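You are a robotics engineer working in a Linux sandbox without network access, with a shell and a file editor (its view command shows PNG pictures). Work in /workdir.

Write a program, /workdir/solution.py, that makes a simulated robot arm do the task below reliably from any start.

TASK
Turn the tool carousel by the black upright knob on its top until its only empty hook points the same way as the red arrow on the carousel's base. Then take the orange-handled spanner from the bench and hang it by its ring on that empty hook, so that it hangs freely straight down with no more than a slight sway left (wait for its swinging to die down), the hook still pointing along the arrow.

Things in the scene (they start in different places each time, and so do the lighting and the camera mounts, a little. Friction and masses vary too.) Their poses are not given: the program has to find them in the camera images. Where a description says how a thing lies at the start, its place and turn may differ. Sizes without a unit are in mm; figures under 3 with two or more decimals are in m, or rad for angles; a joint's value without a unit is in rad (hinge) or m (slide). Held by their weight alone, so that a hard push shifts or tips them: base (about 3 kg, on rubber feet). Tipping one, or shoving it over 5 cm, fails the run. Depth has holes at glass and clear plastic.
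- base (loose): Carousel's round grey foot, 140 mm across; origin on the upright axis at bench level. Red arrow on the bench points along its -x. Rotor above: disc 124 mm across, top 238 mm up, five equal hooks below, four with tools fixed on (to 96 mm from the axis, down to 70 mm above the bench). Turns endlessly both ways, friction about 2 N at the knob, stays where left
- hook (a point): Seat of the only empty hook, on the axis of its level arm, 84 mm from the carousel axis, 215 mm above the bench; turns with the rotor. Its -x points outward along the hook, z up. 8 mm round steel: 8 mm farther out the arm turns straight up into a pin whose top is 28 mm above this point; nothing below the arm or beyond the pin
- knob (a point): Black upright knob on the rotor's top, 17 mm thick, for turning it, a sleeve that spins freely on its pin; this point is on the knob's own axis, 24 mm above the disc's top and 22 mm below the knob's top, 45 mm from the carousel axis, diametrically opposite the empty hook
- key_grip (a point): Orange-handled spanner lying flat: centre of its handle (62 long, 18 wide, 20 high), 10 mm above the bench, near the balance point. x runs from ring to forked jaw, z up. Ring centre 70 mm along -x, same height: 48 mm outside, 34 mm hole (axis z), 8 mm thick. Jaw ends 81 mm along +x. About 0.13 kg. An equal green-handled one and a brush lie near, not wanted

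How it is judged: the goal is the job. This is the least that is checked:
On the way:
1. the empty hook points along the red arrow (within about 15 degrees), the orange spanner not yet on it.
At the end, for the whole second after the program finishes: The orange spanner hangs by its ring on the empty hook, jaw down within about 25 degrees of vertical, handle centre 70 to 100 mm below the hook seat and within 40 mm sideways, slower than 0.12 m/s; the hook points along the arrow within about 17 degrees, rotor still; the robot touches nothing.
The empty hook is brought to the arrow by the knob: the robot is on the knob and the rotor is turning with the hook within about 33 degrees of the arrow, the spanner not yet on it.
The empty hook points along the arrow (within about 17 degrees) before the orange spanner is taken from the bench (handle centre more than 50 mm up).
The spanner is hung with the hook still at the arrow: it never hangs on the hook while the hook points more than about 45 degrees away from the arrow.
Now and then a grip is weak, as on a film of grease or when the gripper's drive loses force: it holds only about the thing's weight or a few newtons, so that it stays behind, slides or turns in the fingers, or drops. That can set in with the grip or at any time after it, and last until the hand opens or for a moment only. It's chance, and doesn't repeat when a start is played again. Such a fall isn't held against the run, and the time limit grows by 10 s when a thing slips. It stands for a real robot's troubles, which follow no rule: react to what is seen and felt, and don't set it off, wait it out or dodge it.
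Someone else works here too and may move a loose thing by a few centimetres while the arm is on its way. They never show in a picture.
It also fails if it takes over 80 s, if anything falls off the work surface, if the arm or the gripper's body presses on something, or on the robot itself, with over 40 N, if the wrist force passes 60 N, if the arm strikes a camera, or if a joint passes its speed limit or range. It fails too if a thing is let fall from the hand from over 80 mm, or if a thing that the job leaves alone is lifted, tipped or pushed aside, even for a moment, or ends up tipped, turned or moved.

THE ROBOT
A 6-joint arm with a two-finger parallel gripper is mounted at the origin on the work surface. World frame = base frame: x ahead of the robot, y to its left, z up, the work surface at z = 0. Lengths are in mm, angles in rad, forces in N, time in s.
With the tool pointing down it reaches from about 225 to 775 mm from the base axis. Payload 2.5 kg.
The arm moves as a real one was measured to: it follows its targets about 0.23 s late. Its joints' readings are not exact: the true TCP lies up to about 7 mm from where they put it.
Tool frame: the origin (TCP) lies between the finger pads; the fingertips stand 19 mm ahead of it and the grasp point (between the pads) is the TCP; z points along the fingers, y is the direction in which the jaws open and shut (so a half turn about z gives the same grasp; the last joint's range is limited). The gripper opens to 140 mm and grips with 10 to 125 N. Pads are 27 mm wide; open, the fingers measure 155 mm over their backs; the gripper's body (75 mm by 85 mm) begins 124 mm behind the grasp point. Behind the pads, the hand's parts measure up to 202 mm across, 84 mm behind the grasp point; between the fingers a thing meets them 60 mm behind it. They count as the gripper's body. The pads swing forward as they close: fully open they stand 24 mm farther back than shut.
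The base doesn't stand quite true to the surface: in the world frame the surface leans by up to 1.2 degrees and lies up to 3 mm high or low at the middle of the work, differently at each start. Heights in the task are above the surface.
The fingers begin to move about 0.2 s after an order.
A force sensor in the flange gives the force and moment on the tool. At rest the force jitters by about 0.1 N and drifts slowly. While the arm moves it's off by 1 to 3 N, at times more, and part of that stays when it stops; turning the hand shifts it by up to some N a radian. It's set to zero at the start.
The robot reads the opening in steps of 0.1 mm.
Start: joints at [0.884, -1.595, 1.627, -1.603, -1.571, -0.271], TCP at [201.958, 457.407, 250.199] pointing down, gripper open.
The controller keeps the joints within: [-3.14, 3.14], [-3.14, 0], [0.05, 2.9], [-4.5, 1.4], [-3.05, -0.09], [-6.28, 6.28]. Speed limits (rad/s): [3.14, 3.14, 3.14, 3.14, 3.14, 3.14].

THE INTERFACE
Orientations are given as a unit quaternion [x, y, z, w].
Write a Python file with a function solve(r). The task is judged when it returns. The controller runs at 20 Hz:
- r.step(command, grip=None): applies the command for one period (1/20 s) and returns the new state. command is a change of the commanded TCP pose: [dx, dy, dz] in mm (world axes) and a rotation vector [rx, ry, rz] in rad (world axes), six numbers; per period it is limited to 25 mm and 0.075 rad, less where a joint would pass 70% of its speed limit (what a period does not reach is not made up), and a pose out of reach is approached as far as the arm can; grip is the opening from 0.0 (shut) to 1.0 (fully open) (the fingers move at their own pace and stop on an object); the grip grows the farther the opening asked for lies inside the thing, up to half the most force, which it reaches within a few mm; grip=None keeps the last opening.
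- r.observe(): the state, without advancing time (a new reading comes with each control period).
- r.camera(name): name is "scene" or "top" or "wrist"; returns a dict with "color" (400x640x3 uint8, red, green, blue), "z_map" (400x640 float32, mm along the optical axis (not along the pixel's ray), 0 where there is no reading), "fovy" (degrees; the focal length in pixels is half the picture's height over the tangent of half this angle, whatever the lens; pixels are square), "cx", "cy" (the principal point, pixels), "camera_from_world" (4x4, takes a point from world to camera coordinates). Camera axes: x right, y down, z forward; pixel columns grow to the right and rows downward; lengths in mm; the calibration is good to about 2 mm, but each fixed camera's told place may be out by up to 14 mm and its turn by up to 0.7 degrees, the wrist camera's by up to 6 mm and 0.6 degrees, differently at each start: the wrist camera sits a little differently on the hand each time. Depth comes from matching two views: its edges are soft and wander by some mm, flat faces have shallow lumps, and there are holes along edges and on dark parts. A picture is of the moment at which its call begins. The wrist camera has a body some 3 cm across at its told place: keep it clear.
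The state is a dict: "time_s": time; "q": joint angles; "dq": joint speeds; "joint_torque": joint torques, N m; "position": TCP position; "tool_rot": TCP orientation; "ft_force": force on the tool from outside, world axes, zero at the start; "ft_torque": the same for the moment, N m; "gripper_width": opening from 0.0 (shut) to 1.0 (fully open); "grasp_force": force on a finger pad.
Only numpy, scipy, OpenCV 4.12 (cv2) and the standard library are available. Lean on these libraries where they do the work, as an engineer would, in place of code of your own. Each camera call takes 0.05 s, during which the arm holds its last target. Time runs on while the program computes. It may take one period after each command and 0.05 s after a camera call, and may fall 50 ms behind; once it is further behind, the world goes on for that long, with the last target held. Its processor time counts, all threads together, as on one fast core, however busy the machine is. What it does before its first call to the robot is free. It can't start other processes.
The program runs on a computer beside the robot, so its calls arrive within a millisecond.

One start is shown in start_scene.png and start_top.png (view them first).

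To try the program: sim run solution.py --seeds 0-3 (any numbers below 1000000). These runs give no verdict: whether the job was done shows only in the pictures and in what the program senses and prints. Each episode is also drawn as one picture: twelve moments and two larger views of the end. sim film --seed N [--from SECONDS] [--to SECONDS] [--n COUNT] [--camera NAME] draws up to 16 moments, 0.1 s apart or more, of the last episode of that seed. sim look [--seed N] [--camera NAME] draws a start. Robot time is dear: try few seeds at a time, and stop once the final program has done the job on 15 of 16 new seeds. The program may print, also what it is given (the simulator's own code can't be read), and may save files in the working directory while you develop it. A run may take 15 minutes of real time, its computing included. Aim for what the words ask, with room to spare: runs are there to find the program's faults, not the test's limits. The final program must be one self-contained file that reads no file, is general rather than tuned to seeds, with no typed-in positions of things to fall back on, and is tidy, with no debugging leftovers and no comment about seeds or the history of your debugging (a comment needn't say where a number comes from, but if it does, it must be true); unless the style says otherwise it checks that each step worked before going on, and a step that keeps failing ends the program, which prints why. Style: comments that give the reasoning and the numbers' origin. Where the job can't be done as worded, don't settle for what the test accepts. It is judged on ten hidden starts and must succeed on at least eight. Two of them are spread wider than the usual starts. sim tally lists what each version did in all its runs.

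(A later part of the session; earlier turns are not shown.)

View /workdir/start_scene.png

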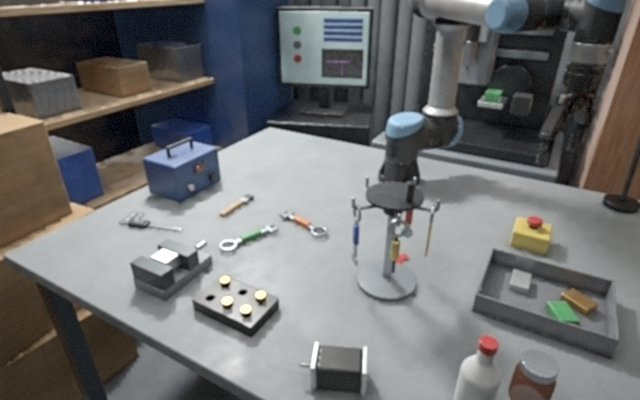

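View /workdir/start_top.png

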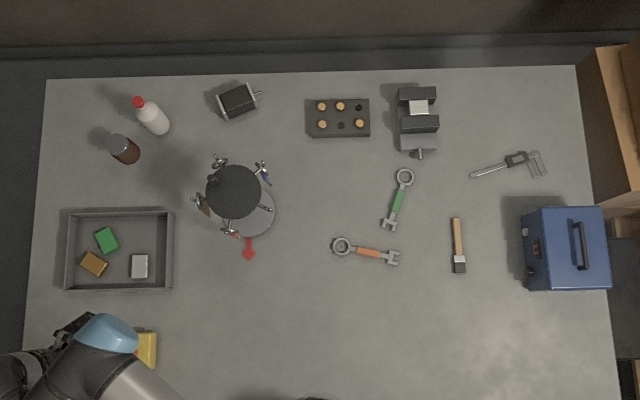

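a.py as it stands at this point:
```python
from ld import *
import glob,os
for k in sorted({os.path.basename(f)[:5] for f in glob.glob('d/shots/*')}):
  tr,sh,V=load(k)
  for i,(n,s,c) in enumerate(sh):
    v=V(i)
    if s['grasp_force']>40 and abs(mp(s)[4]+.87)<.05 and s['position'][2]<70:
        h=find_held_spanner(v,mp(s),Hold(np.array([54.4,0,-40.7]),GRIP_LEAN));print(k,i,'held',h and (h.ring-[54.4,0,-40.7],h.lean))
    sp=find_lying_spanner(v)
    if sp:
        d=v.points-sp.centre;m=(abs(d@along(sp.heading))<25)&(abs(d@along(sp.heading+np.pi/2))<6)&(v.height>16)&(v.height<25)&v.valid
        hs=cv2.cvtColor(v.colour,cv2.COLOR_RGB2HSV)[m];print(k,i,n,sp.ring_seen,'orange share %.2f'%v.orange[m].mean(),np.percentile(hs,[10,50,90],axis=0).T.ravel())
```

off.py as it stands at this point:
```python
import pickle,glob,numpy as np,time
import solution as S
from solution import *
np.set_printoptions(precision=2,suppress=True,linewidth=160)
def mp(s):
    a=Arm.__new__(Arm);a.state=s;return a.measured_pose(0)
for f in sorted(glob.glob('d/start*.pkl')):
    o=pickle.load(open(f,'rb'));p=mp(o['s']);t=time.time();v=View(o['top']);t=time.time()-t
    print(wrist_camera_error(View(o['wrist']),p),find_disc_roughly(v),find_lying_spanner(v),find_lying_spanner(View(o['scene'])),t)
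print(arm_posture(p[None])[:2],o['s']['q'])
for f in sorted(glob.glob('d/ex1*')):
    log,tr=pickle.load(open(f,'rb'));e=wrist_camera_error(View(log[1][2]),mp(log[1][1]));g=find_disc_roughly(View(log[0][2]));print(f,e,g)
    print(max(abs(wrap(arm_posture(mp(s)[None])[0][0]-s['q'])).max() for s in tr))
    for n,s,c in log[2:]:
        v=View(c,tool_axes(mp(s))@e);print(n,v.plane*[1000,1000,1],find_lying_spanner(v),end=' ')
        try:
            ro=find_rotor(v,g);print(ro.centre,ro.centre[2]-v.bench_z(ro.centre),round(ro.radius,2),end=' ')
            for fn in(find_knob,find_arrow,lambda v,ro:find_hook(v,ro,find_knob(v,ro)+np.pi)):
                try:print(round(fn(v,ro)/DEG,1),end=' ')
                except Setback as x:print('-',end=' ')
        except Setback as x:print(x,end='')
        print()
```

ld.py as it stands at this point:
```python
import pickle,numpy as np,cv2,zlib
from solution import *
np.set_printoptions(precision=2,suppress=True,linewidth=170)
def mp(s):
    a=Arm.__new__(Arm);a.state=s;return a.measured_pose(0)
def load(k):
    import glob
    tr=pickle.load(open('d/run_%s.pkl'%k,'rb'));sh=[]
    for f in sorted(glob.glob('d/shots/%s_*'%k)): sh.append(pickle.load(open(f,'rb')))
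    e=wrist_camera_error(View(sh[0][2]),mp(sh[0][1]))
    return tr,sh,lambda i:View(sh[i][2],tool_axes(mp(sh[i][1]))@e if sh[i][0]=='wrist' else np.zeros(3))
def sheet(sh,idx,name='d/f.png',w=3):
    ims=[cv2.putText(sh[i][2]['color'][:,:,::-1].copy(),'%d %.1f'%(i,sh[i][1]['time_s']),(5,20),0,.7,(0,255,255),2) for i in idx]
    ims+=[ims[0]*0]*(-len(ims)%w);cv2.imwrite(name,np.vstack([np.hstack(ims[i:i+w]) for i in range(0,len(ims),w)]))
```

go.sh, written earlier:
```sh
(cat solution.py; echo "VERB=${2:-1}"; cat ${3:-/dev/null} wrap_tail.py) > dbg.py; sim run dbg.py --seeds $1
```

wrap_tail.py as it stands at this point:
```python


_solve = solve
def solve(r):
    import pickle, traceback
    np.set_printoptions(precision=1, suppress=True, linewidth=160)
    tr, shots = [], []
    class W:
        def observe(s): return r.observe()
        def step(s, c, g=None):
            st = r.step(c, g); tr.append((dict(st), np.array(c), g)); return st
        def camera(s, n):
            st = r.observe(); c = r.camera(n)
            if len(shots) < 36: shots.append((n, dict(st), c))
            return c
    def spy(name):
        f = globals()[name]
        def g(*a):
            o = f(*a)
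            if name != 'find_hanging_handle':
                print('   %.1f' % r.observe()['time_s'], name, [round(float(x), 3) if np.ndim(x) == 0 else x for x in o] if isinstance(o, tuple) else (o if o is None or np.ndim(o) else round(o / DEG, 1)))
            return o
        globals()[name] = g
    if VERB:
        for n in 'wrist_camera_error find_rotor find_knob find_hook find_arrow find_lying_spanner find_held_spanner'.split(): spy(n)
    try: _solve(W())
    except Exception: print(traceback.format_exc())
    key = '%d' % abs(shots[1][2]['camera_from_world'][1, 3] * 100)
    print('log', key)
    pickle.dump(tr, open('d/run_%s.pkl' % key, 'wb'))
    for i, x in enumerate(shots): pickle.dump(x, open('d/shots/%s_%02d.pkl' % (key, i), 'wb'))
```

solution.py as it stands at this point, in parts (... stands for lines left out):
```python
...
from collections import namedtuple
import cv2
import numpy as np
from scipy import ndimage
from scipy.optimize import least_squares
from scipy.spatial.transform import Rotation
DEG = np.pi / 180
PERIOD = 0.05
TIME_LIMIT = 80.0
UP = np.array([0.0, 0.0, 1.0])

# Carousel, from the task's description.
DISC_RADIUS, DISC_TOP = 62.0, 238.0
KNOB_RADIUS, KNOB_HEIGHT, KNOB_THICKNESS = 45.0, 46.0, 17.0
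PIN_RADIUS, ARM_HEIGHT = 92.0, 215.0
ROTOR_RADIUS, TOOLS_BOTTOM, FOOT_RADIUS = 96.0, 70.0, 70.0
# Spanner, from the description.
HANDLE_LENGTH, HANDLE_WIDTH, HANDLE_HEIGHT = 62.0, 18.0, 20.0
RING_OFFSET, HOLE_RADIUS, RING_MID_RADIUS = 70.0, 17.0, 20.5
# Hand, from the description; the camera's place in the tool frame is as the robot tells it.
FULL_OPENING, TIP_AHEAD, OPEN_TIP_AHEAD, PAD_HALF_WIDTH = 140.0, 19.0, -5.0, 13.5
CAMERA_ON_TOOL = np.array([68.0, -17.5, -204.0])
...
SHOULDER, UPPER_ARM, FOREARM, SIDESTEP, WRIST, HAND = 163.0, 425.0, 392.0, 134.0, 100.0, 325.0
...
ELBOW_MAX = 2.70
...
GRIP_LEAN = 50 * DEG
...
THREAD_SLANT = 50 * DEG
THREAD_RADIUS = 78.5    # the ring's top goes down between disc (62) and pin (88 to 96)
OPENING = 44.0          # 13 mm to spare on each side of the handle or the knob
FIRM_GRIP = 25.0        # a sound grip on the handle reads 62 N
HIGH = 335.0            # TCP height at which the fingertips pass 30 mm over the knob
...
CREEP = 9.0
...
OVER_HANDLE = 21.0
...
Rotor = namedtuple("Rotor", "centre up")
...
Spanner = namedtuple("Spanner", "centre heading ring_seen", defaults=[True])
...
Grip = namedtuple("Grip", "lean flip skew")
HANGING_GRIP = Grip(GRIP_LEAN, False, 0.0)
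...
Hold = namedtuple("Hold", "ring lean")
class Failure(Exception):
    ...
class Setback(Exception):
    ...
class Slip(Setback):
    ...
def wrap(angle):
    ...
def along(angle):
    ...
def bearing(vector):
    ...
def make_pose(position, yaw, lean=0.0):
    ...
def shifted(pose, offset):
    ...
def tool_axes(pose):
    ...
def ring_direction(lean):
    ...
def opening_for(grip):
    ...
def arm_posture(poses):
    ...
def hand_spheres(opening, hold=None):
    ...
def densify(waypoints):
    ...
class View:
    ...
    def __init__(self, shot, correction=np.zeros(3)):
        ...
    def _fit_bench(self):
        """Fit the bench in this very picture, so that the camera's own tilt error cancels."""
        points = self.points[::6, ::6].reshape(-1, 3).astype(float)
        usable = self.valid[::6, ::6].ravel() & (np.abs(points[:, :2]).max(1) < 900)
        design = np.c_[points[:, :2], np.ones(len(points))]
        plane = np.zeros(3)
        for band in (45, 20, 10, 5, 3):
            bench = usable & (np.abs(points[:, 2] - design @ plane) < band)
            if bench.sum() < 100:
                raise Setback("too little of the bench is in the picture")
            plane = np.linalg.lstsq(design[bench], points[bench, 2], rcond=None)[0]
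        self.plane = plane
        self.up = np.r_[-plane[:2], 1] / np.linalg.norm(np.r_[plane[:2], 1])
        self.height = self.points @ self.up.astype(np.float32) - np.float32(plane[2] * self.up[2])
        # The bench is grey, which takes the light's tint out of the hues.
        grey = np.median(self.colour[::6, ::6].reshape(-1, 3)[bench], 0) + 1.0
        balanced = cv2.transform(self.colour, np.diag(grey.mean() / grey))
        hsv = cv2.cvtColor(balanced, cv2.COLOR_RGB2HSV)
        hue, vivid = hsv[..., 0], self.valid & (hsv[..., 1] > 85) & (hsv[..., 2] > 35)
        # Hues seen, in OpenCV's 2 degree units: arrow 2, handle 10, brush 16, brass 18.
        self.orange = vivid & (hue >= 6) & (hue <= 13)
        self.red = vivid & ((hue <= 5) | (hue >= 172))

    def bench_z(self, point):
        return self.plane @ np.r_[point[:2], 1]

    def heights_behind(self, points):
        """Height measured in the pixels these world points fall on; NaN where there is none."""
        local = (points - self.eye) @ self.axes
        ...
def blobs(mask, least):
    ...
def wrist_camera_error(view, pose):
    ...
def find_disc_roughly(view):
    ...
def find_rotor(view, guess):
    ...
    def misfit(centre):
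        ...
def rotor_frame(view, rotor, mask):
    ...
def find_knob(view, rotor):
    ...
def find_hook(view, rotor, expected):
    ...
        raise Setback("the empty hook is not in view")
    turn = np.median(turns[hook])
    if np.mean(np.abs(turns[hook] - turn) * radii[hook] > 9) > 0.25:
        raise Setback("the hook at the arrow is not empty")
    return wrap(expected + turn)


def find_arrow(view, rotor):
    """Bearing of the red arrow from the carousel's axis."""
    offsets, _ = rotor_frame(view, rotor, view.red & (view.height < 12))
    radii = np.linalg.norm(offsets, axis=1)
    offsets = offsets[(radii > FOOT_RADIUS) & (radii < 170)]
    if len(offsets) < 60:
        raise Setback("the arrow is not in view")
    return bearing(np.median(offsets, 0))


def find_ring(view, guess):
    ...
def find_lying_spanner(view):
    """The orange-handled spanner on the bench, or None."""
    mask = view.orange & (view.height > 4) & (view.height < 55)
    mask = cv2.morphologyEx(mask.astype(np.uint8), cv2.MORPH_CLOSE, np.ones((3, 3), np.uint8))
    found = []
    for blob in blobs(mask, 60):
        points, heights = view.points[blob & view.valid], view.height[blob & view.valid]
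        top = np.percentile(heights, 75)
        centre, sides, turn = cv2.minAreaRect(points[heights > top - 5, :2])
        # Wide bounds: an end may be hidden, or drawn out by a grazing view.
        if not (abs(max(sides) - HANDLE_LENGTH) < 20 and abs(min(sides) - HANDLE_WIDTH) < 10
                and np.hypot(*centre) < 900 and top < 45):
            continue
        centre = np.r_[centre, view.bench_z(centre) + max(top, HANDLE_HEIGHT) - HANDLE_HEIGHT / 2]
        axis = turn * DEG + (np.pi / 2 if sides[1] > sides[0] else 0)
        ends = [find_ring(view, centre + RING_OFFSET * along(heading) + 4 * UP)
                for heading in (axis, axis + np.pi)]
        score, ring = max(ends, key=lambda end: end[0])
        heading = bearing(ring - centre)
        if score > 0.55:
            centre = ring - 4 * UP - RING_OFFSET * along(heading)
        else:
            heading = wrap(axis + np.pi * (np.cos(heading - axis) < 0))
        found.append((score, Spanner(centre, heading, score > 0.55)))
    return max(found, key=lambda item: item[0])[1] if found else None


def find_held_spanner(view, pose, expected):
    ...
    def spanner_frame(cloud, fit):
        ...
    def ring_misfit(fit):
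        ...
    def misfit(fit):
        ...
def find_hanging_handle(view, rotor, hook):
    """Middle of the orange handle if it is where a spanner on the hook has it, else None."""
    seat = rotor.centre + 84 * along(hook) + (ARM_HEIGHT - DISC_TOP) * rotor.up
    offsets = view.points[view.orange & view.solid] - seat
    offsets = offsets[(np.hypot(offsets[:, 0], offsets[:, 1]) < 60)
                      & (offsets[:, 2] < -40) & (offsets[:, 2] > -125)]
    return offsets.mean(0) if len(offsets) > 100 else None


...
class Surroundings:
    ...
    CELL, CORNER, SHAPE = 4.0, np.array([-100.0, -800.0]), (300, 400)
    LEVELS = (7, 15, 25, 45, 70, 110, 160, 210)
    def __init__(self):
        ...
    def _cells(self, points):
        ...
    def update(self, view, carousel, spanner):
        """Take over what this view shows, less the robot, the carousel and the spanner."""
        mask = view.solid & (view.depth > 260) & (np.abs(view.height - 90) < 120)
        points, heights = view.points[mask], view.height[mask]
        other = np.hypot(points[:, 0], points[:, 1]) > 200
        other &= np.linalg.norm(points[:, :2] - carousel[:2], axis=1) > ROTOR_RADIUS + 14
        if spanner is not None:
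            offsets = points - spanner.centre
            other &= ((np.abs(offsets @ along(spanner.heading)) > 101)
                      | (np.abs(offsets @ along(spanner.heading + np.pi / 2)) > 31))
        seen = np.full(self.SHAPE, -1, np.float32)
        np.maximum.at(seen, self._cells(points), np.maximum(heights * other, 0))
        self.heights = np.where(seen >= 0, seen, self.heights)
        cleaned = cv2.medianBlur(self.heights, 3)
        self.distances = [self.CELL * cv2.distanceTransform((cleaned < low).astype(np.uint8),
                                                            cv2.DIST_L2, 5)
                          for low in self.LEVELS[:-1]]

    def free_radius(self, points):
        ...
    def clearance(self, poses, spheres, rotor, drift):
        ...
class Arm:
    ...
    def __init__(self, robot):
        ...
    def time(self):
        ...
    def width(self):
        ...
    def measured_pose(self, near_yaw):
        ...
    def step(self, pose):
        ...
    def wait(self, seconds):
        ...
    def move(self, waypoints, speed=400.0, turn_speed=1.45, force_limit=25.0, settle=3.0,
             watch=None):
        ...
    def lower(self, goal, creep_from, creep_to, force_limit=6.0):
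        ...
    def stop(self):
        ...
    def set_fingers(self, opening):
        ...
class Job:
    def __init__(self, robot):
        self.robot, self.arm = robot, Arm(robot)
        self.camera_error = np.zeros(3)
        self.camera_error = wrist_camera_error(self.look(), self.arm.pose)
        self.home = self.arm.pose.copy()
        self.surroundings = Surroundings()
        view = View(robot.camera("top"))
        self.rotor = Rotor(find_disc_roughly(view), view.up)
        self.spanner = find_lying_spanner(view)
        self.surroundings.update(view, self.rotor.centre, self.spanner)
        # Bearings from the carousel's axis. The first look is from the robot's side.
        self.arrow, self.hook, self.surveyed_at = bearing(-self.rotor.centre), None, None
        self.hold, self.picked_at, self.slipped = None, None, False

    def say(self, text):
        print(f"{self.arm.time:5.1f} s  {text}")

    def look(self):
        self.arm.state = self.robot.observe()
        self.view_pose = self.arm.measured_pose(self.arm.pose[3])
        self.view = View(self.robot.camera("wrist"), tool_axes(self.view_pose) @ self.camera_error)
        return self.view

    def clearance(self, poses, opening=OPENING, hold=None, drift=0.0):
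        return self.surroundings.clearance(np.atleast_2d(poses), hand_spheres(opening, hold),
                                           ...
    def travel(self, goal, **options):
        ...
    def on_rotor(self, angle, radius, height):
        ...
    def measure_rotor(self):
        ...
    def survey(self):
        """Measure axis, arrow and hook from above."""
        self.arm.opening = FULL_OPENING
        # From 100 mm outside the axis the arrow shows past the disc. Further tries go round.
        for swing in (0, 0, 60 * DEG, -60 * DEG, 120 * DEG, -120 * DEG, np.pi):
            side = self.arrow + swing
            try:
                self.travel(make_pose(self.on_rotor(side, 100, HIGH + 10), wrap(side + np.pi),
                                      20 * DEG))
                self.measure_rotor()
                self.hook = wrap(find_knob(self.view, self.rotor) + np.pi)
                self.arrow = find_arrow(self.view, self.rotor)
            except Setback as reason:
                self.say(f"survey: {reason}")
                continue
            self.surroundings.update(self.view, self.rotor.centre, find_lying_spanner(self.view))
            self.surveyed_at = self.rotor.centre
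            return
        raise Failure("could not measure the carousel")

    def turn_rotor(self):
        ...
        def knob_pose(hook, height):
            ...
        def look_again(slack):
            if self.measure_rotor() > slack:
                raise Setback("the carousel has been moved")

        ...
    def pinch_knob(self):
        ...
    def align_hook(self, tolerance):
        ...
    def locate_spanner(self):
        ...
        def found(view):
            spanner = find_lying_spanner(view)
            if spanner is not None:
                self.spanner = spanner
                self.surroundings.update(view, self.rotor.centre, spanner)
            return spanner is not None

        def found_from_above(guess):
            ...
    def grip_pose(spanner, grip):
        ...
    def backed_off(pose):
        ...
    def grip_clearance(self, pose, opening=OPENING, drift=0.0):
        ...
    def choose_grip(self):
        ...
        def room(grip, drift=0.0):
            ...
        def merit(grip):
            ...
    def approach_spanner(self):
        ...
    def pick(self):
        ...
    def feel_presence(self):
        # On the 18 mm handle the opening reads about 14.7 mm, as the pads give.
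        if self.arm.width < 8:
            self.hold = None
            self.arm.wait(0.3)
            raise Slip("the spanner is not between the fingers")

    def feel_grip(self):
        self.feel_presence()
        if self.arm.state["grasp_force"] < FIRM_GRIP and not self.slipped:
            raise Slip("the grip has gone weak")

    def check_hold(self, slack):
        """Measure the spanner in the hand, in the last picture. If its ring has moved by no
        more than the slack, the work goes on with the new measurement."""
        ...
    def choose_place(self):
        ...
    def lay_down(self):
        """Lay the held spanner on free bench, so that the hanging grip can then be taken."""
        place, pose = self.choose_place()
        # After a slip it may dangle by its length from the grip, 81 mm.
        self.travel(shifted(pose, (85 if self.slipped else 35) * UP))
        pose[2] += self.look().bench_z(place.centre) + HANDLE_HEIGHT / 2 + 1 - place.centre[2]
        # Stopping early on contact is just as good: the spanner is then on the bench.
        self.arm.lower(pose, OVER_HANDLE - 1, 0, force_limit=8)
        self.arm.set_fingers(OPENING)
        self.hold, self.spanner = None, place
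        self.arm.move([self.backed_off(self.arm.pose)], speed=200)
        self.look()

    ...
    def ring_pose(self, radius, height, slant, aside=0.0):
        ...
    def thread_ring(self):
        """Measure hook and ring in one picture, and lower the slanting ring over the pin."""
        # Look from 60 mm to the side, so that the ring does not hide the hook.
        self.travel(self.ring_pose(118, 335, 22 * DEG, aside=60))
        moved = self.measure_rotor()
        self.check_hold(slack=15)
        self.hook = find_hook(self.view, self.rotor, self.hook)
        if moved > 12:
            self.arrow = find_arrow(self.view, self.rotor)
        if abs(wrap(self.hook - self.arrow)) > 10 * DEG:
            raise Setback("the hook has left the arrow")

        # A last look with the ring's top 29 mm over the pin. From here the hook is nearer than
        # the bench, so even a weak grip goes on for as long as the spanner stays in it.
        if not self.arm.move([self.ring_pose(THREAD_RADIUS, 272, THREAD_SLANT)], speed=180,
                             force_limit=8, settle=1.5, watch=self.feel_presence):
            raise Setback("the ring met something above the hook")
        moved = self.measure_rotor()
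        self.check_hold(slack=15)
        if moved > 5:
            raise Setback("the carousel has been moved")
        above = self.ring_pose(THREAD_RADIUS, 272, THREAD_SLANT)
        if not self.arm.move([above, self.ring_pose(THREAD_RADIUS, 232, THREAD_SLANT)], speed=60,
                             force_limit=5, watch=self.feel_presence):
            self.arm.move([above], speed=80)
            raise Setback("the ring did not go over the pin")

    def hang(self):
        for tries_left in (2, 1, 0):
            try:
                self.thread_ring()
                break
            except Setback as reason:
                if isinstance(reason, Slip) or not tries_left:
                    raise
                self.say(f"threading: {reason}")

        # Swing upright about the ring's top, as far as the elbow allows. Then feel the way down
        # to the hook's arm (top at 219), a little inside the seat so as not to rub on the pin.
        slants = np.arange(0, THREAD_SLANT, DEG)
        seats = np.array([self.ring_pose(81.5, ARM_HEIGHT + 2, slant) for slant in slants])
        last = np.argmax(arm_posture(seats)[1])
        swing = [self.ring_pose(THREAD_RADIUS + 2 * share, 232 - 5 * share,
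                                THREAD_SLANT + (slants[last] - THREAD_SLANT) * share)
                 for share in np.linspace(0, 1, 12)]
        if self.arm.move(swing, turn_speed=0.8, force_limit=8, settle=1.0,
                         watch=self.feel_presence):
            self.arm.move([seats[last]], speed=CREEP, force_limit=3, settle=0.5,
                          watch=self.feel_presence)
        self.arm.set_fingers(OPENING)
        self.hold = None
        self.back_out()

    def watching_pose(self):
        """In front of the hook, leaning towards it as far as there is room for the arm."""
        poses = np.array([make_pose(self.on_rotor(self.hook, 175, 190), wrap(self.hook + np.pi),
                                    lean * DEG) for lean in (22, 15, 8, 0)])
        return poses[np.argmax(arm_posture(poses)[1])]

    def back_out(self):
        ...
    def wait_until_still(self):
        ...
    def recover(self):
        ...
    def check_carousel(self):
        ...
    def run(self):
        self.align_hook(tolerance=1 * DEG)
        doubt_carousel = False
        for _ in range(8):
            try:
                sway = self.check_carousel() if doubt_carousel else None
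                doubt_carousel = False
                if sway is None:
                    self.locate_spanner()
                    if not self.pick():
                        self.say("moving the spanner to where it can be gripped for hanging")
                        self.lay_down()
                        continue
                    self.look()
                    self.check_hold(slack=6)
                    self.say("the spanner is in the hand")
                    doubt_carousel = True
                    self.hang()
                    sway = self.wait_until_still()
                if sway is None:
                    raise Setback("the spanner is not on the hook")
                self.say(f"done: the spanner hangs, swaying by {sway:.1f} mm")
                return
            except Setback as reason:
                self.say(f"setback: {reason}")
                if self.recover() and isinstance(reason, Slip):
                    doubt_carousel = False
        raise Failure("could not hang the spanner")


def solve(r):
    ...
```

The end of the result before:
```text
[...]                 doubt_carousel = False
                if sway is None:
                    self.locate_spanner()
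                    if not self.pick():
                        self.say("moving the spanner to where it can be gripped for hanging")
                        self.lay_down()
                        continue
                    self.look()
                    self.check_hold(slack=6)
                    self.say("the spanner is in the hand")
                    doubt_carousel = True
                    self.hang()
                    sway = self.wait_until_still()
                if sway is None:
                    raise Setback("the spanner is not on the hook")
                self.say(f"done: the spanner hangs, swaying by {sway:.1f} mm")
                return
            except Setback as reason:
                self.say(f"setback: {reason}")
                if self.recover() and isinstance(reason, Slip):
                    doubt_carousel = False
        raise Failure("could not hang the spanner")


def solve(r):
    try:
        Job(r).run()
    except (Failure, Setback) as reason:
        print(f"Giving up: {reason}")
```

```bash
cd /workdir; python3 - <<'E'
s=open('solution.py').read()
def rep(a,b):
    global s
    assert s.count(a)==1,(s.count(a),a); s=s.replace(a,b)
def between(a,b,new):
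    global s
    i=s.index(a);j=s.index(b,i);s=s[:i]+new+s[j:]
between("        hue, vivid =","    def bench_z",'''        # Seen in recorded pictures, in OpenCV's 2 degree units of hue: arrow 2, handle 7 to 11,
        # brush 16, brass 18. In glare the handle's saturation fell to 70.
        hue, vivid = hsv[..., 0], self.valid & (hsv[..., 1] > 60) & (hsv[..., 2] > 35)
        self.orange = vivid & (hue >= 5) & (hue <= 13)
        self.red = vivid & ((hue <= 4) | (hue >= 172))

''')
between("        if spanner is not None:\n            offsets = points - spanner.centre","        seen = np.full","")
rep('''        cleaned = cv2.medianBlur''','''        if spanner is not None:
            # Ring, handle and jaw, each with some 8 mm to spare for soft edges.
            for ahead, radius in ((70, 33), (35, 19), (12, 19), (-12, 19), (-35, 19), (-64, 35)):
                row, column = self._cells(spanner.centre + ahead * along(spanner.heading))
                cv2.circle(self.heights, (int(column), int(row)), round(radius / self.CELL), 0, -1)
        cleaned = cv2.medianBlur''')
rep('''        # After a slip it may dangle by its length from the grip, 81 mm.
        self.travel(shifted(pose, (85 if self.slipped else 35) * UP))
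''','''        # After a slip one end may hang low. An eased grip (about 20 N) lets the bench level it.
        self.travel(shifted(pose, (65 if self.slipped else 35) * UP))
        if self.slipped:
            self.arm.opening = HANDLE_WIDTH - 1.3
''')
rep("self.check_hold(slack=6)","self.check_hold(slack=7)")
rep('''        self.camera_error = np.zeros(3)
''','''        self.view, self.view_pose, self.camera_error = None, None, np.zeros(3)
''')
rep('''    def look(self):
''','''    def look(self):
        """Take a wrist picture and keep it, with the pose it was taken from."""
''')
rep('''    def feel_grip(self):
''','''    def feel_grip(self):
        """Checked every period while carrying; a grip known to be weak is not reported again."""
''')
rep('''    def hang(self):
''','''    def hang(self):
        """Thread the ring, bring the spanner upright on the hook, let go and back out."""
''')
open('solution.py','w').write(s)
E
python3 a.py | awk '{print $1,$2,$3,$4,$5,$6,$7}' | tail -12; python3 off.py 2>&1 | head -6
sim run solution.py --seeds 100-107 | grep -v drawn
```

```text
52471 15 wrist True orange share 1.00
52471 16 wrist True orange share 1.00
52471 17 held (array([-2.26, 0.05, 3.1 ]),
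54308 1 top False orange share 1.00
54308 2 wrist True orange share 1.00
54308 10 wrist True orange share 0.99
54308 12 wrist True orange share 0.97
54308 13 wrist True orange share 1.00
54308 14 held (array([-1.95, 0.12, 3.37]), np.float64(0.8671388794491725))
54308 16 wrist False orange share 0.20
54308 23 wrist False orange share 0.28
54308 30 wrist False orange share 0.30
[ 3.98 -1.9  -0.05] [546.5  149.93 247.33] Spanner(centre=array([639.37,  12.31,  17.66]), heading=np.float64(1.4276255855405635), ring_seen=np.False_) Spanner(centre=array([623.22,  11.27,  22.46]), heading=np.float64(1.413034828154916), ring_seen=np.True_) 0.018398046493530273
[ 5.02 -1.49 -2.77] [523.75  29.65 250.39] Spanner(centre=array([ 505.95, -176.54,   19.44]), heading=np.float64(-2.4659462216126826), ring_seen=np.False_) Spanner(centre=array([ 490.54, -168.3 ,   -6.5 ]), heading=np.float64(-2.5521277123843005), ring_seen=np.False_) 0.015033721923828125
[ 3.24  3.74 -0.71] [603.56 105.62 232.92] Spanner(centre=array([ 483.13, -117.06,    4.07]), heading=np.float64(-2.1821017826842035), ring_seen=np.True_) Spanner(centre=array([ 502.82, -139.92,   -1.31]), heading=np.float64(-2.203996607866484), ring_seen=np.True_) 0.014790534973144531
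[ 0.61 -0.41  1.82] [656.48 135.62 245.98] Spanner(centre=array([ 388.66, -198.84,   13.52]), heading=np.float64(-1.1614200975864186), ring_seen=np.False_) None 0.015002012252807617
[-3.65 -1.82 -3.28] [616.43  96.53 231.89] Spanner(centre=array([ 610.44, -253.05,   -1.71]), heading=np.float64(-3.135997182050928), ring_seen=np.False_) Spanner(centre=array([ 622.92, -262.76,   12.54]), heading=np.float64(-3.126406126064985), ring_seen=np.True_) 0.01273655891418457
[-0.79 -0.4  -5.52] [566.74 138.82 229.46] Spanner(centre=array([ 487.62, -222.07,    3.56]), heading=np.float64(-0.7258641959141361), ring_seen=np.False_) None 0.012676000595092773
seed 100: ran (42.58 s, 0.68 s of it while the program computed)
  peaks (forces smoothed over 0.04 s; joint_speed as a share of its limit): {'wrist_N': 6.26, 'joint_speed': 0.56}
  printed:
      2.4 s  the hook is 59.3 degrees from the arrow
      9.8 s  the hook is 0.8 degrees from the arrow
     19.3 s  moving the spanner to where it can be gripped for hanging
     30.3 s  the spanner is in the hand
     41.2 s  done: the spanner hangs, swaying by 0.2 mm
seed 101: ran (43.43 s, 0.68 s of it while the program computed)
  peaks (forces smoothed over 0.04 s; joint_speed as a share of its limit): {'wrist_N': 4.77, 'joint_speed': 0.51}
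  printed:
      2.4 s  the hook is 128.7 degrees from the arrow
     10.2 s  the hook is 1.9 degrees from the arrow
     19.2 s  moving the spanner to where it can be gripped for hanging
     30.1 s  the spanner is in the hand
     42.1 s  done: the spanner hangs, swaying by 1.5 mm
seed 102: ran (34.25 s, 0.6 s of it while the program computed)
  peaks (forces smoothed over 0.04 s; joint_speed as a share of its limit): {'wrist_N': 9.74, 'joint_speed': 0.42}; upsets: ['base was moved 26 mm at 22.1 s']
  printed:
      2.5 s  the hook is 133.9 degrees from the arrow
     10.4 s  the hook is 0.5 degrees from the arrow
     18.6 s  the spanner is in the hand
     23.4 s  threading: the ring did not go over the pin
     32.9 s  done: the spanner hangs, swaying by 1.1 mm
seed 103: ran (42.64 s, 0.59 s of it while the program computed)
  peaks (forces smoothed over 0.04 s; joint_speed as a share of its limit): {'wrist_N': 10.2, 'joint_speed': 0.43}; upsets: ['base was moved 18 mm at 30.2 s']
  printed:
      2.2 s  the hook is 89.1 degrees from the arrow
     10.0 s  the hook is 1.3 degrees from the arrow
     17.6 s  moving the spanner to where it can be gripped for hanging
     27.2 s  the spanner is in the hand
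     41.3 s  done: the spanner hangs, swaying by 1.5 mm
seed 104: ran (33.52 s, 0.52 s of it while the program computed)
  peaks (forces smoothed over 0.04 s; joint_speed as a share of its limit): {'wrist_N': 3.35, 'joint_speed': 0.61}
  printed:
      2.2 s  the hook is 148.7 degrees from the arrow
     10.4 s  the hook is 1.6 degrees from the arrow
     20.5 s  the spanner is in the hand
     32.2 s  done: the spanner hangs, swaying by 0.7 mm
seed 105: ran (64.39 s, 0.14 s of it while the program computed)
  peaks (forces smoothed over 0.04 s; joint_speed as a share of its limit): {'wrist_N': 8.47, 'joint_speed': 0.6}; upsets: ['base was moved 29 mm at 34.8 s']
  printed:
      1.8 s  the hook is 153.6 degrees from the arrow
      9.9 s  the hook is 2.6 degrees from the arrow
     17.9 s  lifting: the grip has gone weak
     20.9 s  moving the spanner to where it can be gripped for hanging
     30.4 s  the spanner is in the hand
     40.2 s  setback: the spanner does not hang where the hook should be
     41.7 s  the hook is 5.9 degrees from the arrow
     43.9 s  setback: the spanner does not hang where the hook should be
     45.4 s  the hook is 5.8 degrees from the arrow
     47.6 s  setback: the spanner does not hang where the hook should be
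     49.1 s  the hook is 5.1 degrees from the arrow
     51.4 s  setback: the spanner does not hang where the hook should be
     52.9 s  the hook is 5.5 degrees from the arrow
     55.1 s  setback: the spanner does not hang where the hook should be
     56.6 s  the hook is 6.1 degrees from the arrow
     58.9 s  setback: the spanner does not hang where the hook should be
     60.4 s  the hook is 5.7 degrees from the arrow
     62.6 s  setback: the spanner does not hang where the hook should be
    Giving up: could not hang the spanner
seed 106: ran (30.12 s, 0.32 s of it while the program computed)
  peaks (forces smoothed over 0.04 s; joint_speed as a share of its limit): {'wrist_N': 4.61, 'joint_speed': 0.61}
  printed:
      2.3 s  the hook is 61.4 degrees from the arrow
     10.1 s  the hook is 0.8 degrees from the arrow
     17.5 s  the spanner is in the hand
     28.8 s  done: the spanner hangs, swaying by 1.2 mm
seed 107: ran (39.31 s, 0.46 s of it while the program computed)
  peaks (forces smoothed over 0.04 s; joint_speed as a share of its limit): {'wrist_N': 5.7, 'joint_speed': 0.6}
  printed:
      2.4 s  the hook is 178.0 degrees from the arrow
     10.7 s  the hook is 2.1 degrees from the arrow
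     18.1 s  moving the spanner to where it can be gripped for hanging
     27.6 s  the spanner is in the hand
     38.0 s  done: the spanner hangs, swaying by 1.5 mm
8 run
```

```bash
cd /workdir; ls -t pics | head -9; sim film --seed 105 --from 33.5 --to 40 --n 16 --camera wrist; cat > b.py <<'E'
from ld import *
tr,sh,V=load('54308');ims=[]
for i in(16,23,9):
    v=V(i);print(find_lying_spanner(v));im=v.colour[:,:,::-1].copy();m=im.copy();m[v.orange]=(255,0,255);ims.append(np.vstack([im,m]))
    for b in blobs(v.orange&(v.height>4)&(v.height<55),60):
        h=v.height[b];t=np.percentile(h,75);print(i,b.sum(),t,cv2.minAreaRect(v.points[b][h>t-5,:2]))
cv2.imwrite('d/f.png',np.hstack(ims))
E
python3 b.py; cp $(ls -t pics/part*105* | head -1) d/p.png; cp $(ls -t pics/film*_105.png | head -1) d/q.png
```

View /workdir/d/p.png

View /workdir/d/q.png

View /workdir/d/f.png

```text
film_40_107.png
film_40_106.png
film_40_105.png
film_40_104.png
film_40_103.png
film_40_102.png
film_40_101.png
film_40_100.png
film_32_17.png
picture: /workdir/pics/part_2_105.png
Spanner(centre=array([453.2 , -72.21,   9.82]), heading=np.float64(0.22609943042577152), ring_seen=False)
Spanner(centre=array([437.22, -66.79,   9.76]), heading=np.float64(0.05519904446963908), ring_seen=False)
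23 93 16.174177 ((429.0530700683594, -71.86739349365234), (24.41449737548828, 7.573856830596924), 6.264137268066406)
None
9 568 20.196125 ((553.9281005859375, -360.1613464355469), (60.106353759765625, 28.335817337036133), 49.13175582885742)
```

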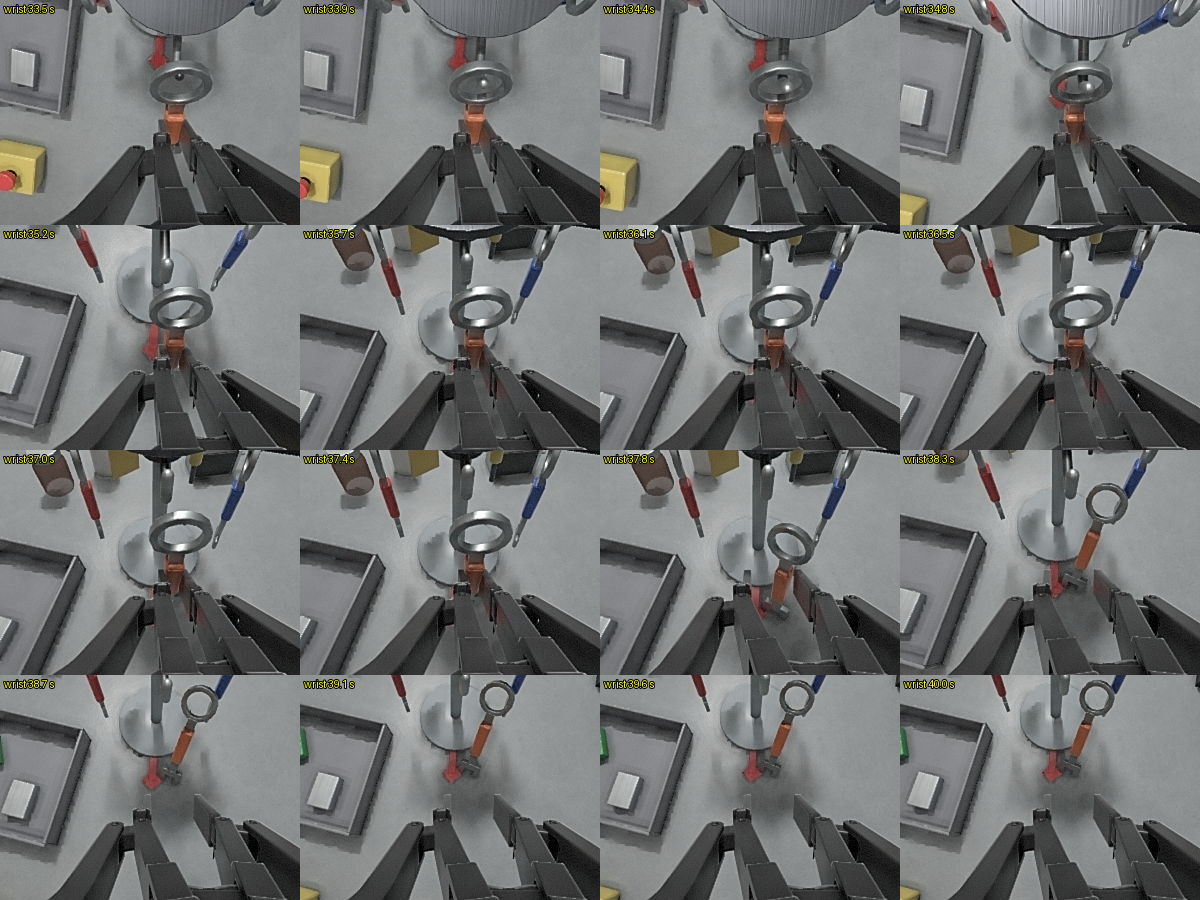

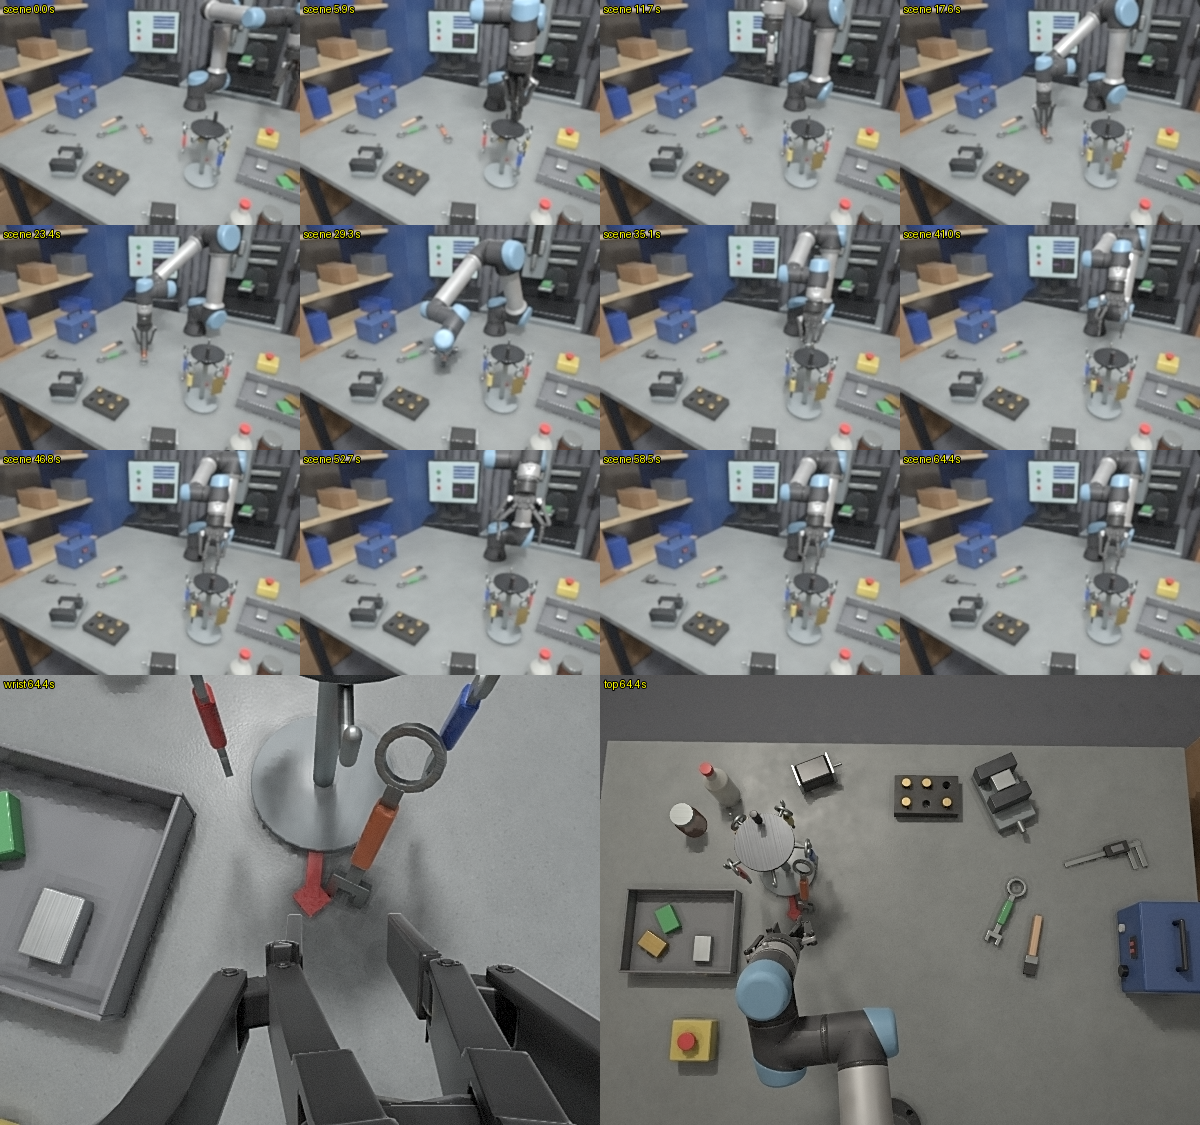

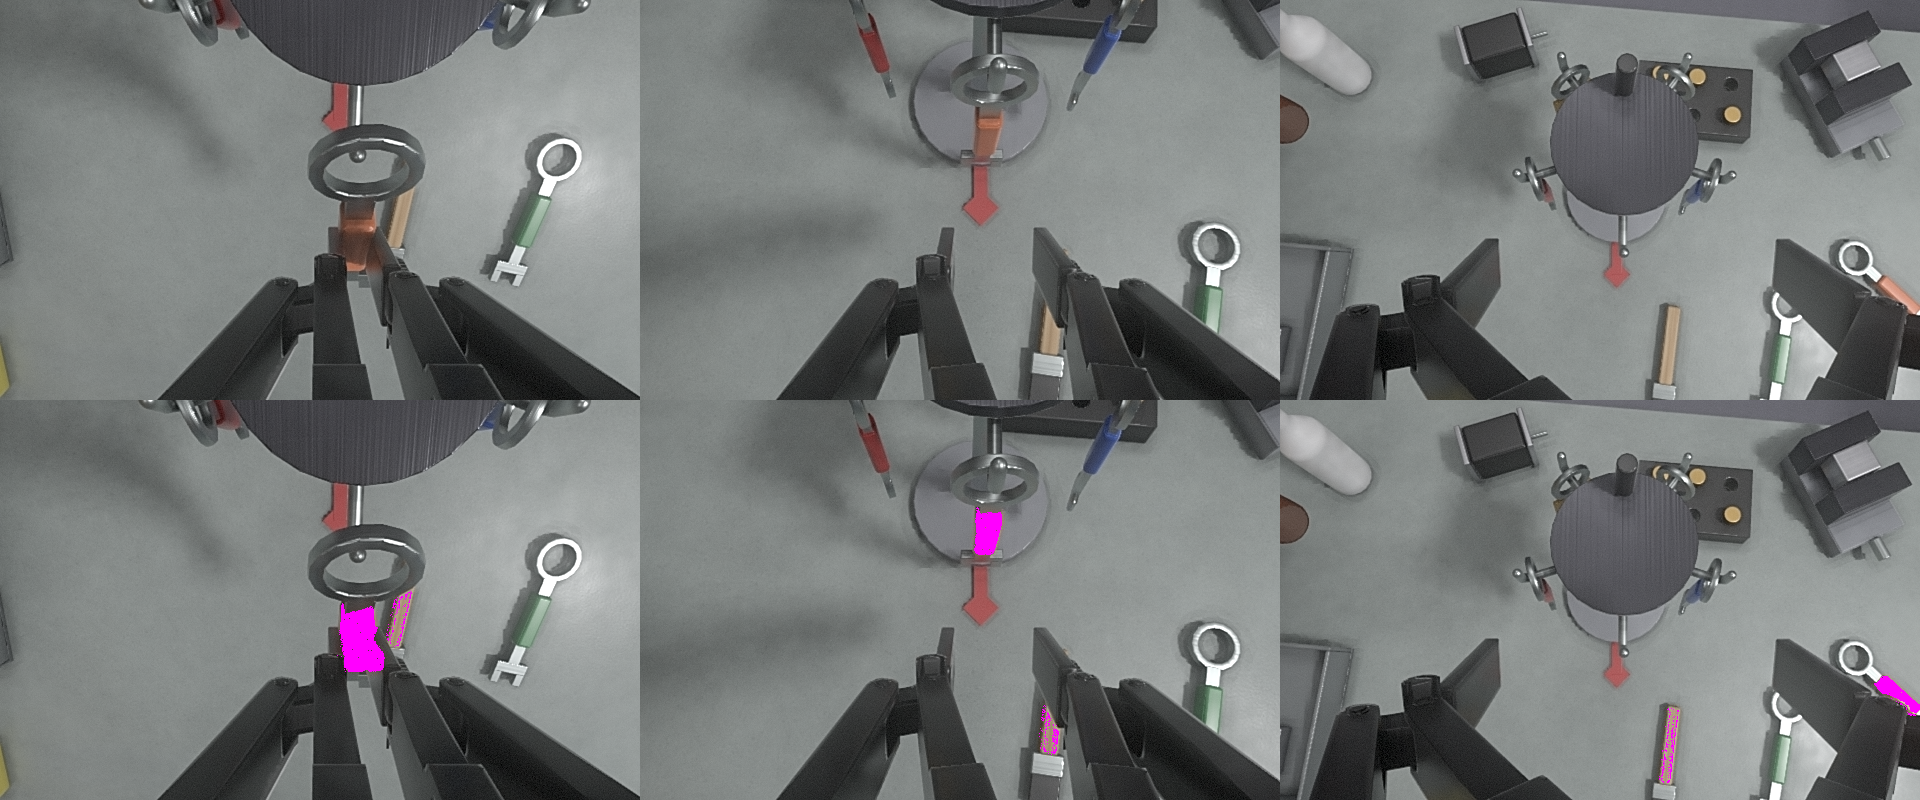

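```bash
cd /workdir; python3 - <<'E'
s=open('solution.py').read()
def rep(a,b):
    global s
    assert s.count(a)==1,(s.count(a),a); s=s.replace(a,b)
def between(a,b,new):
    global s
    i=s.index(a);j=s.index(b,i);s=s[:i]+new+s[j:]
rep('''        hue, vivid = hsv[..., 0], self.valid & (hsv[..., 1] > 60) & (hsv[..., 2] > 35)
        self.orange = vivid & (hue >= 5) & (hue <= 13)
        self.red = vivid & ((hue <= 4) | (hue >= 172))
''','''        self.hue, vivid = hsv[..., 0], self.valid & (hsv[..., 1] > 60) & (hsv[..., 2] > 35)
        self.orange = vivid & (self.hue >= 5) & (self.hue <= 12)
        self.red = vivid & ((self.hue <= 4) | (self.hue >= 172))
''')
rep('''    for blob in blobs(mask, 60):
''','''    for blob in blobs(mask, 60):
        # Specks of the brush's wood pass for orange, but a patch of it as a whole does not.
        if np.median(view.hue[blob]) > 11:
            continue
''')
rep('''def find_arrow(''','''def find_pin(view, expected):
    """Place of the pin's tip within 50 mm of where it is expected, or None.

    The tip is the one small thing there that stands higher than the disc.
    """
    tips = []
    for blob in blobs(view.solid & (np.abs(view.points[..., 2] - expected[2]) < 7), 25):
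        points = view.points[blob]
        tip = np.r_[np.median(points[:, :2], 0), np.percentile(points[:, 2], 95)]
        if (np.ptp(np.percentile(points[:, :2], [5, 95], axis=0), axis=0).max() < 13
                and np.linalg.norm(tip - expected) < 50 and abs(tip[2] - expected[2]) < 5):
            tips.append(tip)
    return max(tips, key=lambda tip: tip[2], default=None)


def find_arrow(''')
rep("PIN_RADIUS, ARM_HEIGHT = 92.0, 215.0","SEAT_RADIUS, PIN_RADIUS, ARM_HEIGHT, PIN_TOP = 84.0, 92.0, 215.0, 243.0")
rep("rotor.centre + 84 * along(hook)","rotor.centre + SEAT_RADIUS * along(hook)")
rep('''    return offsets.mean(0) if len(offsets) > 100 else None''','''    # Seen from above, the middle of what shows of a hanging handle is about 66 mm down.
    return offsets.mean(0) if len(offsets) > 100 and offsets[:, 2].mean() > -90 else None''')
between("    def hang(self):","    def watching_pose",'''    def set_ring_down(self):
        """Swing upright about the ring's top, as far as the elbow allows. Then feel the way
        down to the hook's arm (top at 219), just inside the seat so as not to rub on the pin.

        Returns whether the swing went through without meeting anything.
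        """
        slants = np.arange(0, THREAD_SLANT, DEG)
        seats = np.array([self.ring_pose(81.5, ARM_HEIGHT + 2, slant) for slant in slants])
        last = np.argmax(arm_posture(seats)[1])
        present = np.pi / 2 - self.hold.lean - self.arm.pose[4]
        swing = []
        for slant in np.linspace(present, slants[last], 12):
            share = 1 - slant / THREAD_SLANT
            swing.append(self.ring_pose(THREAD_RADIUS + 2 * share, 232 - 5 * share, slant))
        if not self.arm.move(swing, speed=120, turn_speed=0.8, force_limit=8, settle=1.0,
                             watch=self.feel_presence):
            return False
        self.arm.move([seats[last]], speed=CREEP, force_limit=3, settle=0.5,
                      watch=self.feel_presence)
        return True

    def seat_ring(self):
        """Set the ring down on the hook, and see that the pin really stands in front of it:
        the carousel can be moved even now."""
        out, side = along(self.hook), along(self.hook + np.pi / 2)
        for tries_left in (2, 1, 0):
            upright = self.set_ring_down()
            expected = self.on_rotor(self.hook, PIN_RADIUS, PIN_TOP)
            pin = find_pin(self.look(), expected)
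            if pin is None:
                shift = np.zeros(3)
                break
            shift = (pin - expected) * [1, 1, 0]
            if np.linalg.norm(shift) < 7 and (upright or not tries_left):
                return
            if np.linalg.norm(shift) >= 7:
                self.rotor = self.rotor._replace(centre=self.rotor.centre + shift)
            # The hook's arm has 13 mm to either side in the hole; 7 mm inwards the pin is in it.
            if abs(shift @ side) > 11 or shift @ out < -7:
                break
        # Draw the ring off, first sideways away from the hook, then outwards.
        aside = shifted(self.arm.pose, -15 * np.sign(shift @ side) * side)
        if self.arm.move([aside, shifted(aside, 20 * out)], speed=30, force_limit=5):
            self.arm.move([shifted(aside, 55 * out + 25 * UP)], speed=120, force_limit=6)
            raise Setback("the ring is not on the hook")
        if pin is not None:
            raise Setback("the ring is caught beside the hook")
        # The pin could not be seen, but it held the ring back, so the ring is on it.
        self.arm.move([aside], speed=30)

    def hang(self):
        """Thread the ring, bring the spanner upright on the hook, let go and back out."""
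        for tries_left in (3, 2, 1, 0):
            try:
                self.thread_ring()
                self.seat_ring()
                break
            except Setback as reason:
                if isinstance(reason, Slip) or not tries_left:
                    raise
                self.say(f"hanging: {reason}")
        self.arm.set_fingers(OPENING)
        self.hold = None
        self.back_out()

''')
rep('''        if moved > 12:
            self.arrow = find_arrow(self.view, self.rotor)
''','''        if np.linalg.norm(self.rotor.centre - self.surveyed_at) > 10:
            self.arrow, self.surveyed_at = find_arrow(self.view, self.rotor), self.rotor.centre
''')
rep('''        moved = self.measure_rotor()
        self.check_hold(slack=15)
        self.hook''','''        self.measure_rotor()
        self.check_hold(slack=15)
        self.hook''')
open('solution.py','w').write(s)
E
sed -i "s/find_held_spanner'.split/find_held_spanner find_pin'.split/" wrap_tail.py
cat > b.py <<'E'
from ld import *
import glob
vs=[View(pickle.load(open(f,'rb'))['top']) for f in glob.glob('d/start*')]
for f in sorted(glob.glob('d/shots/*_0[1267].pkl'))+sorted(glob.glob('d/shots/54308_[12][36].pkl')):vs.append(View(pickle.load(open(f,'rb'))[2]))
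for v in vs:
    S=cv2.cvtColor(v.colour,cv2.COLOR_RGB2HSV)[...,1];m=(v.hue>=5)&(v.hue<=19)&(S>50)&(v.height>10)&(v.height<23)&v.valid&(abs(v.points[...,1]+150)<300)
    sp=find_lying_spanner(v);print([(int(np.median(v.hue[b])),int(np.median(S[b])),round(float(np.percentile(v.height[b],75)))) for b in blobs(m,100)],sp and sp.centre)
E
python3 b.py; rm d/shots/*; bash go.sh 105,102,103 1 | grep -v "find_lying\|find_knob\|drawn"
```

```text
[(14, 81, 18), (10, 124, 20)] [639.37  12.31  17.66]
[(18, 80, 17), (10, 119, 19)] [ 483.13 -117.06    4.07]
[(17, 69, 16), (8, 122, 19)] [ 610.44 -253.05   -1.71]
[(16, 83, 17), (10, 126, 19)] [ 505.95 -176.54   19.44]
[(17, 72, 17), (10, 121, 19)] [ 388.66 -198.84   13.52]
[(14, 80, 18), (8, 114, 20)] [ 487.62 -222.07    3.56]
[(15, 71, 17), (8, 113, 20)] [ 412.94 -284.85    0.43]
[(16, 69, 16)] None
[(9, 126, 20)] [ 427.78 -292.15    6.54]
[(8, 115, 20), (15, 78, 15)] [ 432.74 -298.59    4.47]
[(14, 68, 16), (6, 96, 19)] [ 535.65 -279.4     4.23]
[] None
[(15, 64, 16), (8, 119, 20)] [ 529.39 -289.32    2.21]
[(7, 106, 20), (14, 62, 16)] [ 527.32 -283.68    1.24]
[(14, 83, 16), (8, 127, 19)] [435.84 -37.8    6.49]
[(8, 128, 20)] [447.29 -38.44  -0.6 ]
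[(8, 135, 20)] [455.74 -32.39  -1.06]
[] None
[(14, 77, 17), (7, 116, 20)] [ 547.92 -378.14   19.86]
[(14, 67, 16), (7, 94, 20)] [ 553.23 -362.81   10.6 ]
[(14, 67, 17)] None
[(14, 69, 17)] None
[(7, 107, 20)] [ 399.14 -373.52   15.97]
[(14, 71, 16)] None
[(14, 70, 16)] None
[(14, 70, 16)] None
seed 105: ran (49.01 s, 1.26 s of it while the program computed)
  peaks (forces smoothed over 0.04 s; joint_speed as a share of its limit): {'wrist_N': 8.68, 'joint_speed': 0.6}; upsets: ['base was moved 29 mm at 33.6 s']
  printed:
       1.2 wrist_camera_error [-0.8 -5.6  0.1]
       3.0 find_rotor [array([589.1, 245.1, 234.8]), array([0., 0., 1.])]
       3.0 find_arrow -168.4
      2.9 s  the hook is 153.7 degrees from the arrow
       4.2 find_rotor [array([590.3, 245.2, 235.4]), array([ 0., -0.,  1.])]
       6.4 find_rotor [array([590.4, 244.8, 235.4]), array([ 0., -0.,  1.])]
       11.1 find_rotor [array([590.6, 242.8, 235.4]), array([0., 0., 1.])]
     11.0 s  the hook is 2.1 degrees from the arrow
     19.6 s  moving the spanner to where it can be gripped for hanging
       29.2 find_held_spanner [array([ 55.4,   1.9, -41.2]), 0.874]
     29.2 s  the spanner is in the hand
       30.9 find_rotor [array([587.7, 246.1, 234.8]), array([0., 0., 1.])]
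       30.9 find_held_spanner [array([ 56.1,   1.2, -41.8]), 0.877]
       30.9 find_hook -165.1
       32.0 find_rotor [array([589.4, 246.4, 235.3]), array([ 0., -0.,  1.])]
       32.0 find_held_spanner [array([ 56.6,   0.3, -41.9]), 0.872]
       36.2 find_pin [519.3 242.3 240.7]
     38.5 s  hanging: the ring is not on the hook
       39.8 find_rotor [array([610. , 264.9, 234.2]), array([0., 0., 1.])]
       39.8 find_held_spanner [array([ 56. ,   1.3, -42.8]), 0.961]
       39.8 find_hook -165.2
       39.8 find_arrow -169.0
       40.9 find_rotor [array([611.7, 265.3, 235. ]), array([ 0., -0.,  1.])]
       40.9 find_held_spanner [array([ 56.2,   1.2, -42.7]), 0.954]
       45.0 find_pin [519.8 242.2 241. ]
     47.7 s  done: the spanner hangs, swaying by 1.1 mm
    log 54530
seed 102: ran (36.63 s, 0.57 s of it while the program computed)
  peaks (forces smoothed over 0.04 s; joint_speed as a share of its limit): {'wrist_N': 9.9, 'joint_speed': 0.42}; upsets: ['base was moved 26 mm at 24.2 s']
  printed:
       0.2 wrist_camera_error [-2.1  0.3 -5.8]
       2.3 find_rotor [array([556.9,  39.3, 232.5]), array([ 0., -0.,  1.])]
       2.3 find_arrow -176.3
      2.2 s  the hook is 134.1 degrees from the arrow
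       3.7 find_rotor [array([556.5,  39.7, 233. ]), array([ 0., -0.,  1.])]
       5.9 find_rotor [array([556.2,  39.7, 233. ]), array([ 0., -0.,  1.])]
       10.2 find_rotor [array([556.9,  39.2, 232.9]), array([ 0., -0.,  1.])]
     10.2 s  the hook is 0.4 degrees from the arrow
     17.9 s  lifting: the grip has gone weak
       20.7 find_held_spanner [array([ 53.2,  -0.4, -39. ]), 0.873]
     20.7 s  the spanner is in the hand
       22.6 find_rotor [array([555.9,  40.5, 233.1]), array([ 0., -0.,  1.])]
       22.6 find_held_spanner [array([ 53.2,  -0.3, -39.1]), 0.875]
       22.6 find_hook -175.5
       23.6 find_rotor [array([556.5,  41.2, 232.7]), array([ 0., -0.,  1.])]
       23.6 find_held_spanner [array([ 53.1,  -0.4, -39. ]), 0.874]
     25.5 s  hanging: the ring did not go over the pin
       26.5 find_rotor [array([531.5,  48.6, 233.3]), array([ 0., -0.,  1.])]
       26.5 find_held_spanner [array([ 52.1,  -0.4, -40.3]), 0.901]
       26.5 find_hook -176.4
       26.5 find_arrow -176.0
       27.6 find_rotor [array([532.2,  49.2, 233. ]), array([ 0., -0.,  1.])]
       27.6 find_held_spanner [array([ 52.1,  -0.5, -40.4]), 0.9]
       32.4 find_pin [437.8  45.  238.8]
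     35.1 s  done: the spanner hangs, swaying by 1.4 mm
    log 55158
seed 103: ran (45.2 s, 1.1 s of it while the program computed)
  peaks (forces smoothed over 0.04 s; joint_speed as a share of its limit): {'wrist_N': 10.47, 'joint_speed': 0.43}; upsets: ['base was moved 18 mm at 32.9 s']
  printed:
       0.9 wrist_camera_error [ 3.1 -3.  -1.4]
       2.7 find_rotor [array([556.1, 176.5, 231.7]), array([ 0., -0.,  1.])]
       2.7 find_arrow -158.3
      2.6 s  the hook is 89.8 degrees from the arrow
       4.6 find_rotor [array([556.7, 175.7, 232.5]), array([-0., -0.,  1.])]
       6.8 find_rotor [array([556.6, 175.7, 232.5]), array([-0., -0.,  1.])]
       10.4 find_rotor [array([557.3, 176.2, 232.5]), array([-0., -0.,  1.])]
     10.3 s  the hook is 1.0 degrees from the arrow
     17.6 s  lifting: the grip has gone weak
     20.4 s  moving the spanner to where it can be gripped for hanging
       29.9 find_held_spanner [array([ 52.1,   0.2, -38. ]), 0.874]
     29.9 s  the spanner is in the hand
       31.5 find_rotor [array([555.5, 176.4, 232.4]), array([-0., -0.,  1.])]
       31.5 find_held_spanner [array([ 52.2,   0.2, -38.1]), 0.875]
       31.5 find_hook -158.2
       32.5 find_rotor [array([556.1, 176.9, 231.9]), array([ 0., -0.,  1.])]
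       32.5 find_held_spanner [array([ 52.2,   0.2, -38.1]), 0.874]
       36.8 find_pin [476.9 140.2 237.2]
     43.9 s  done: the spanner hangs, swaying by 1.4 mm
    log 50924
3 run
```

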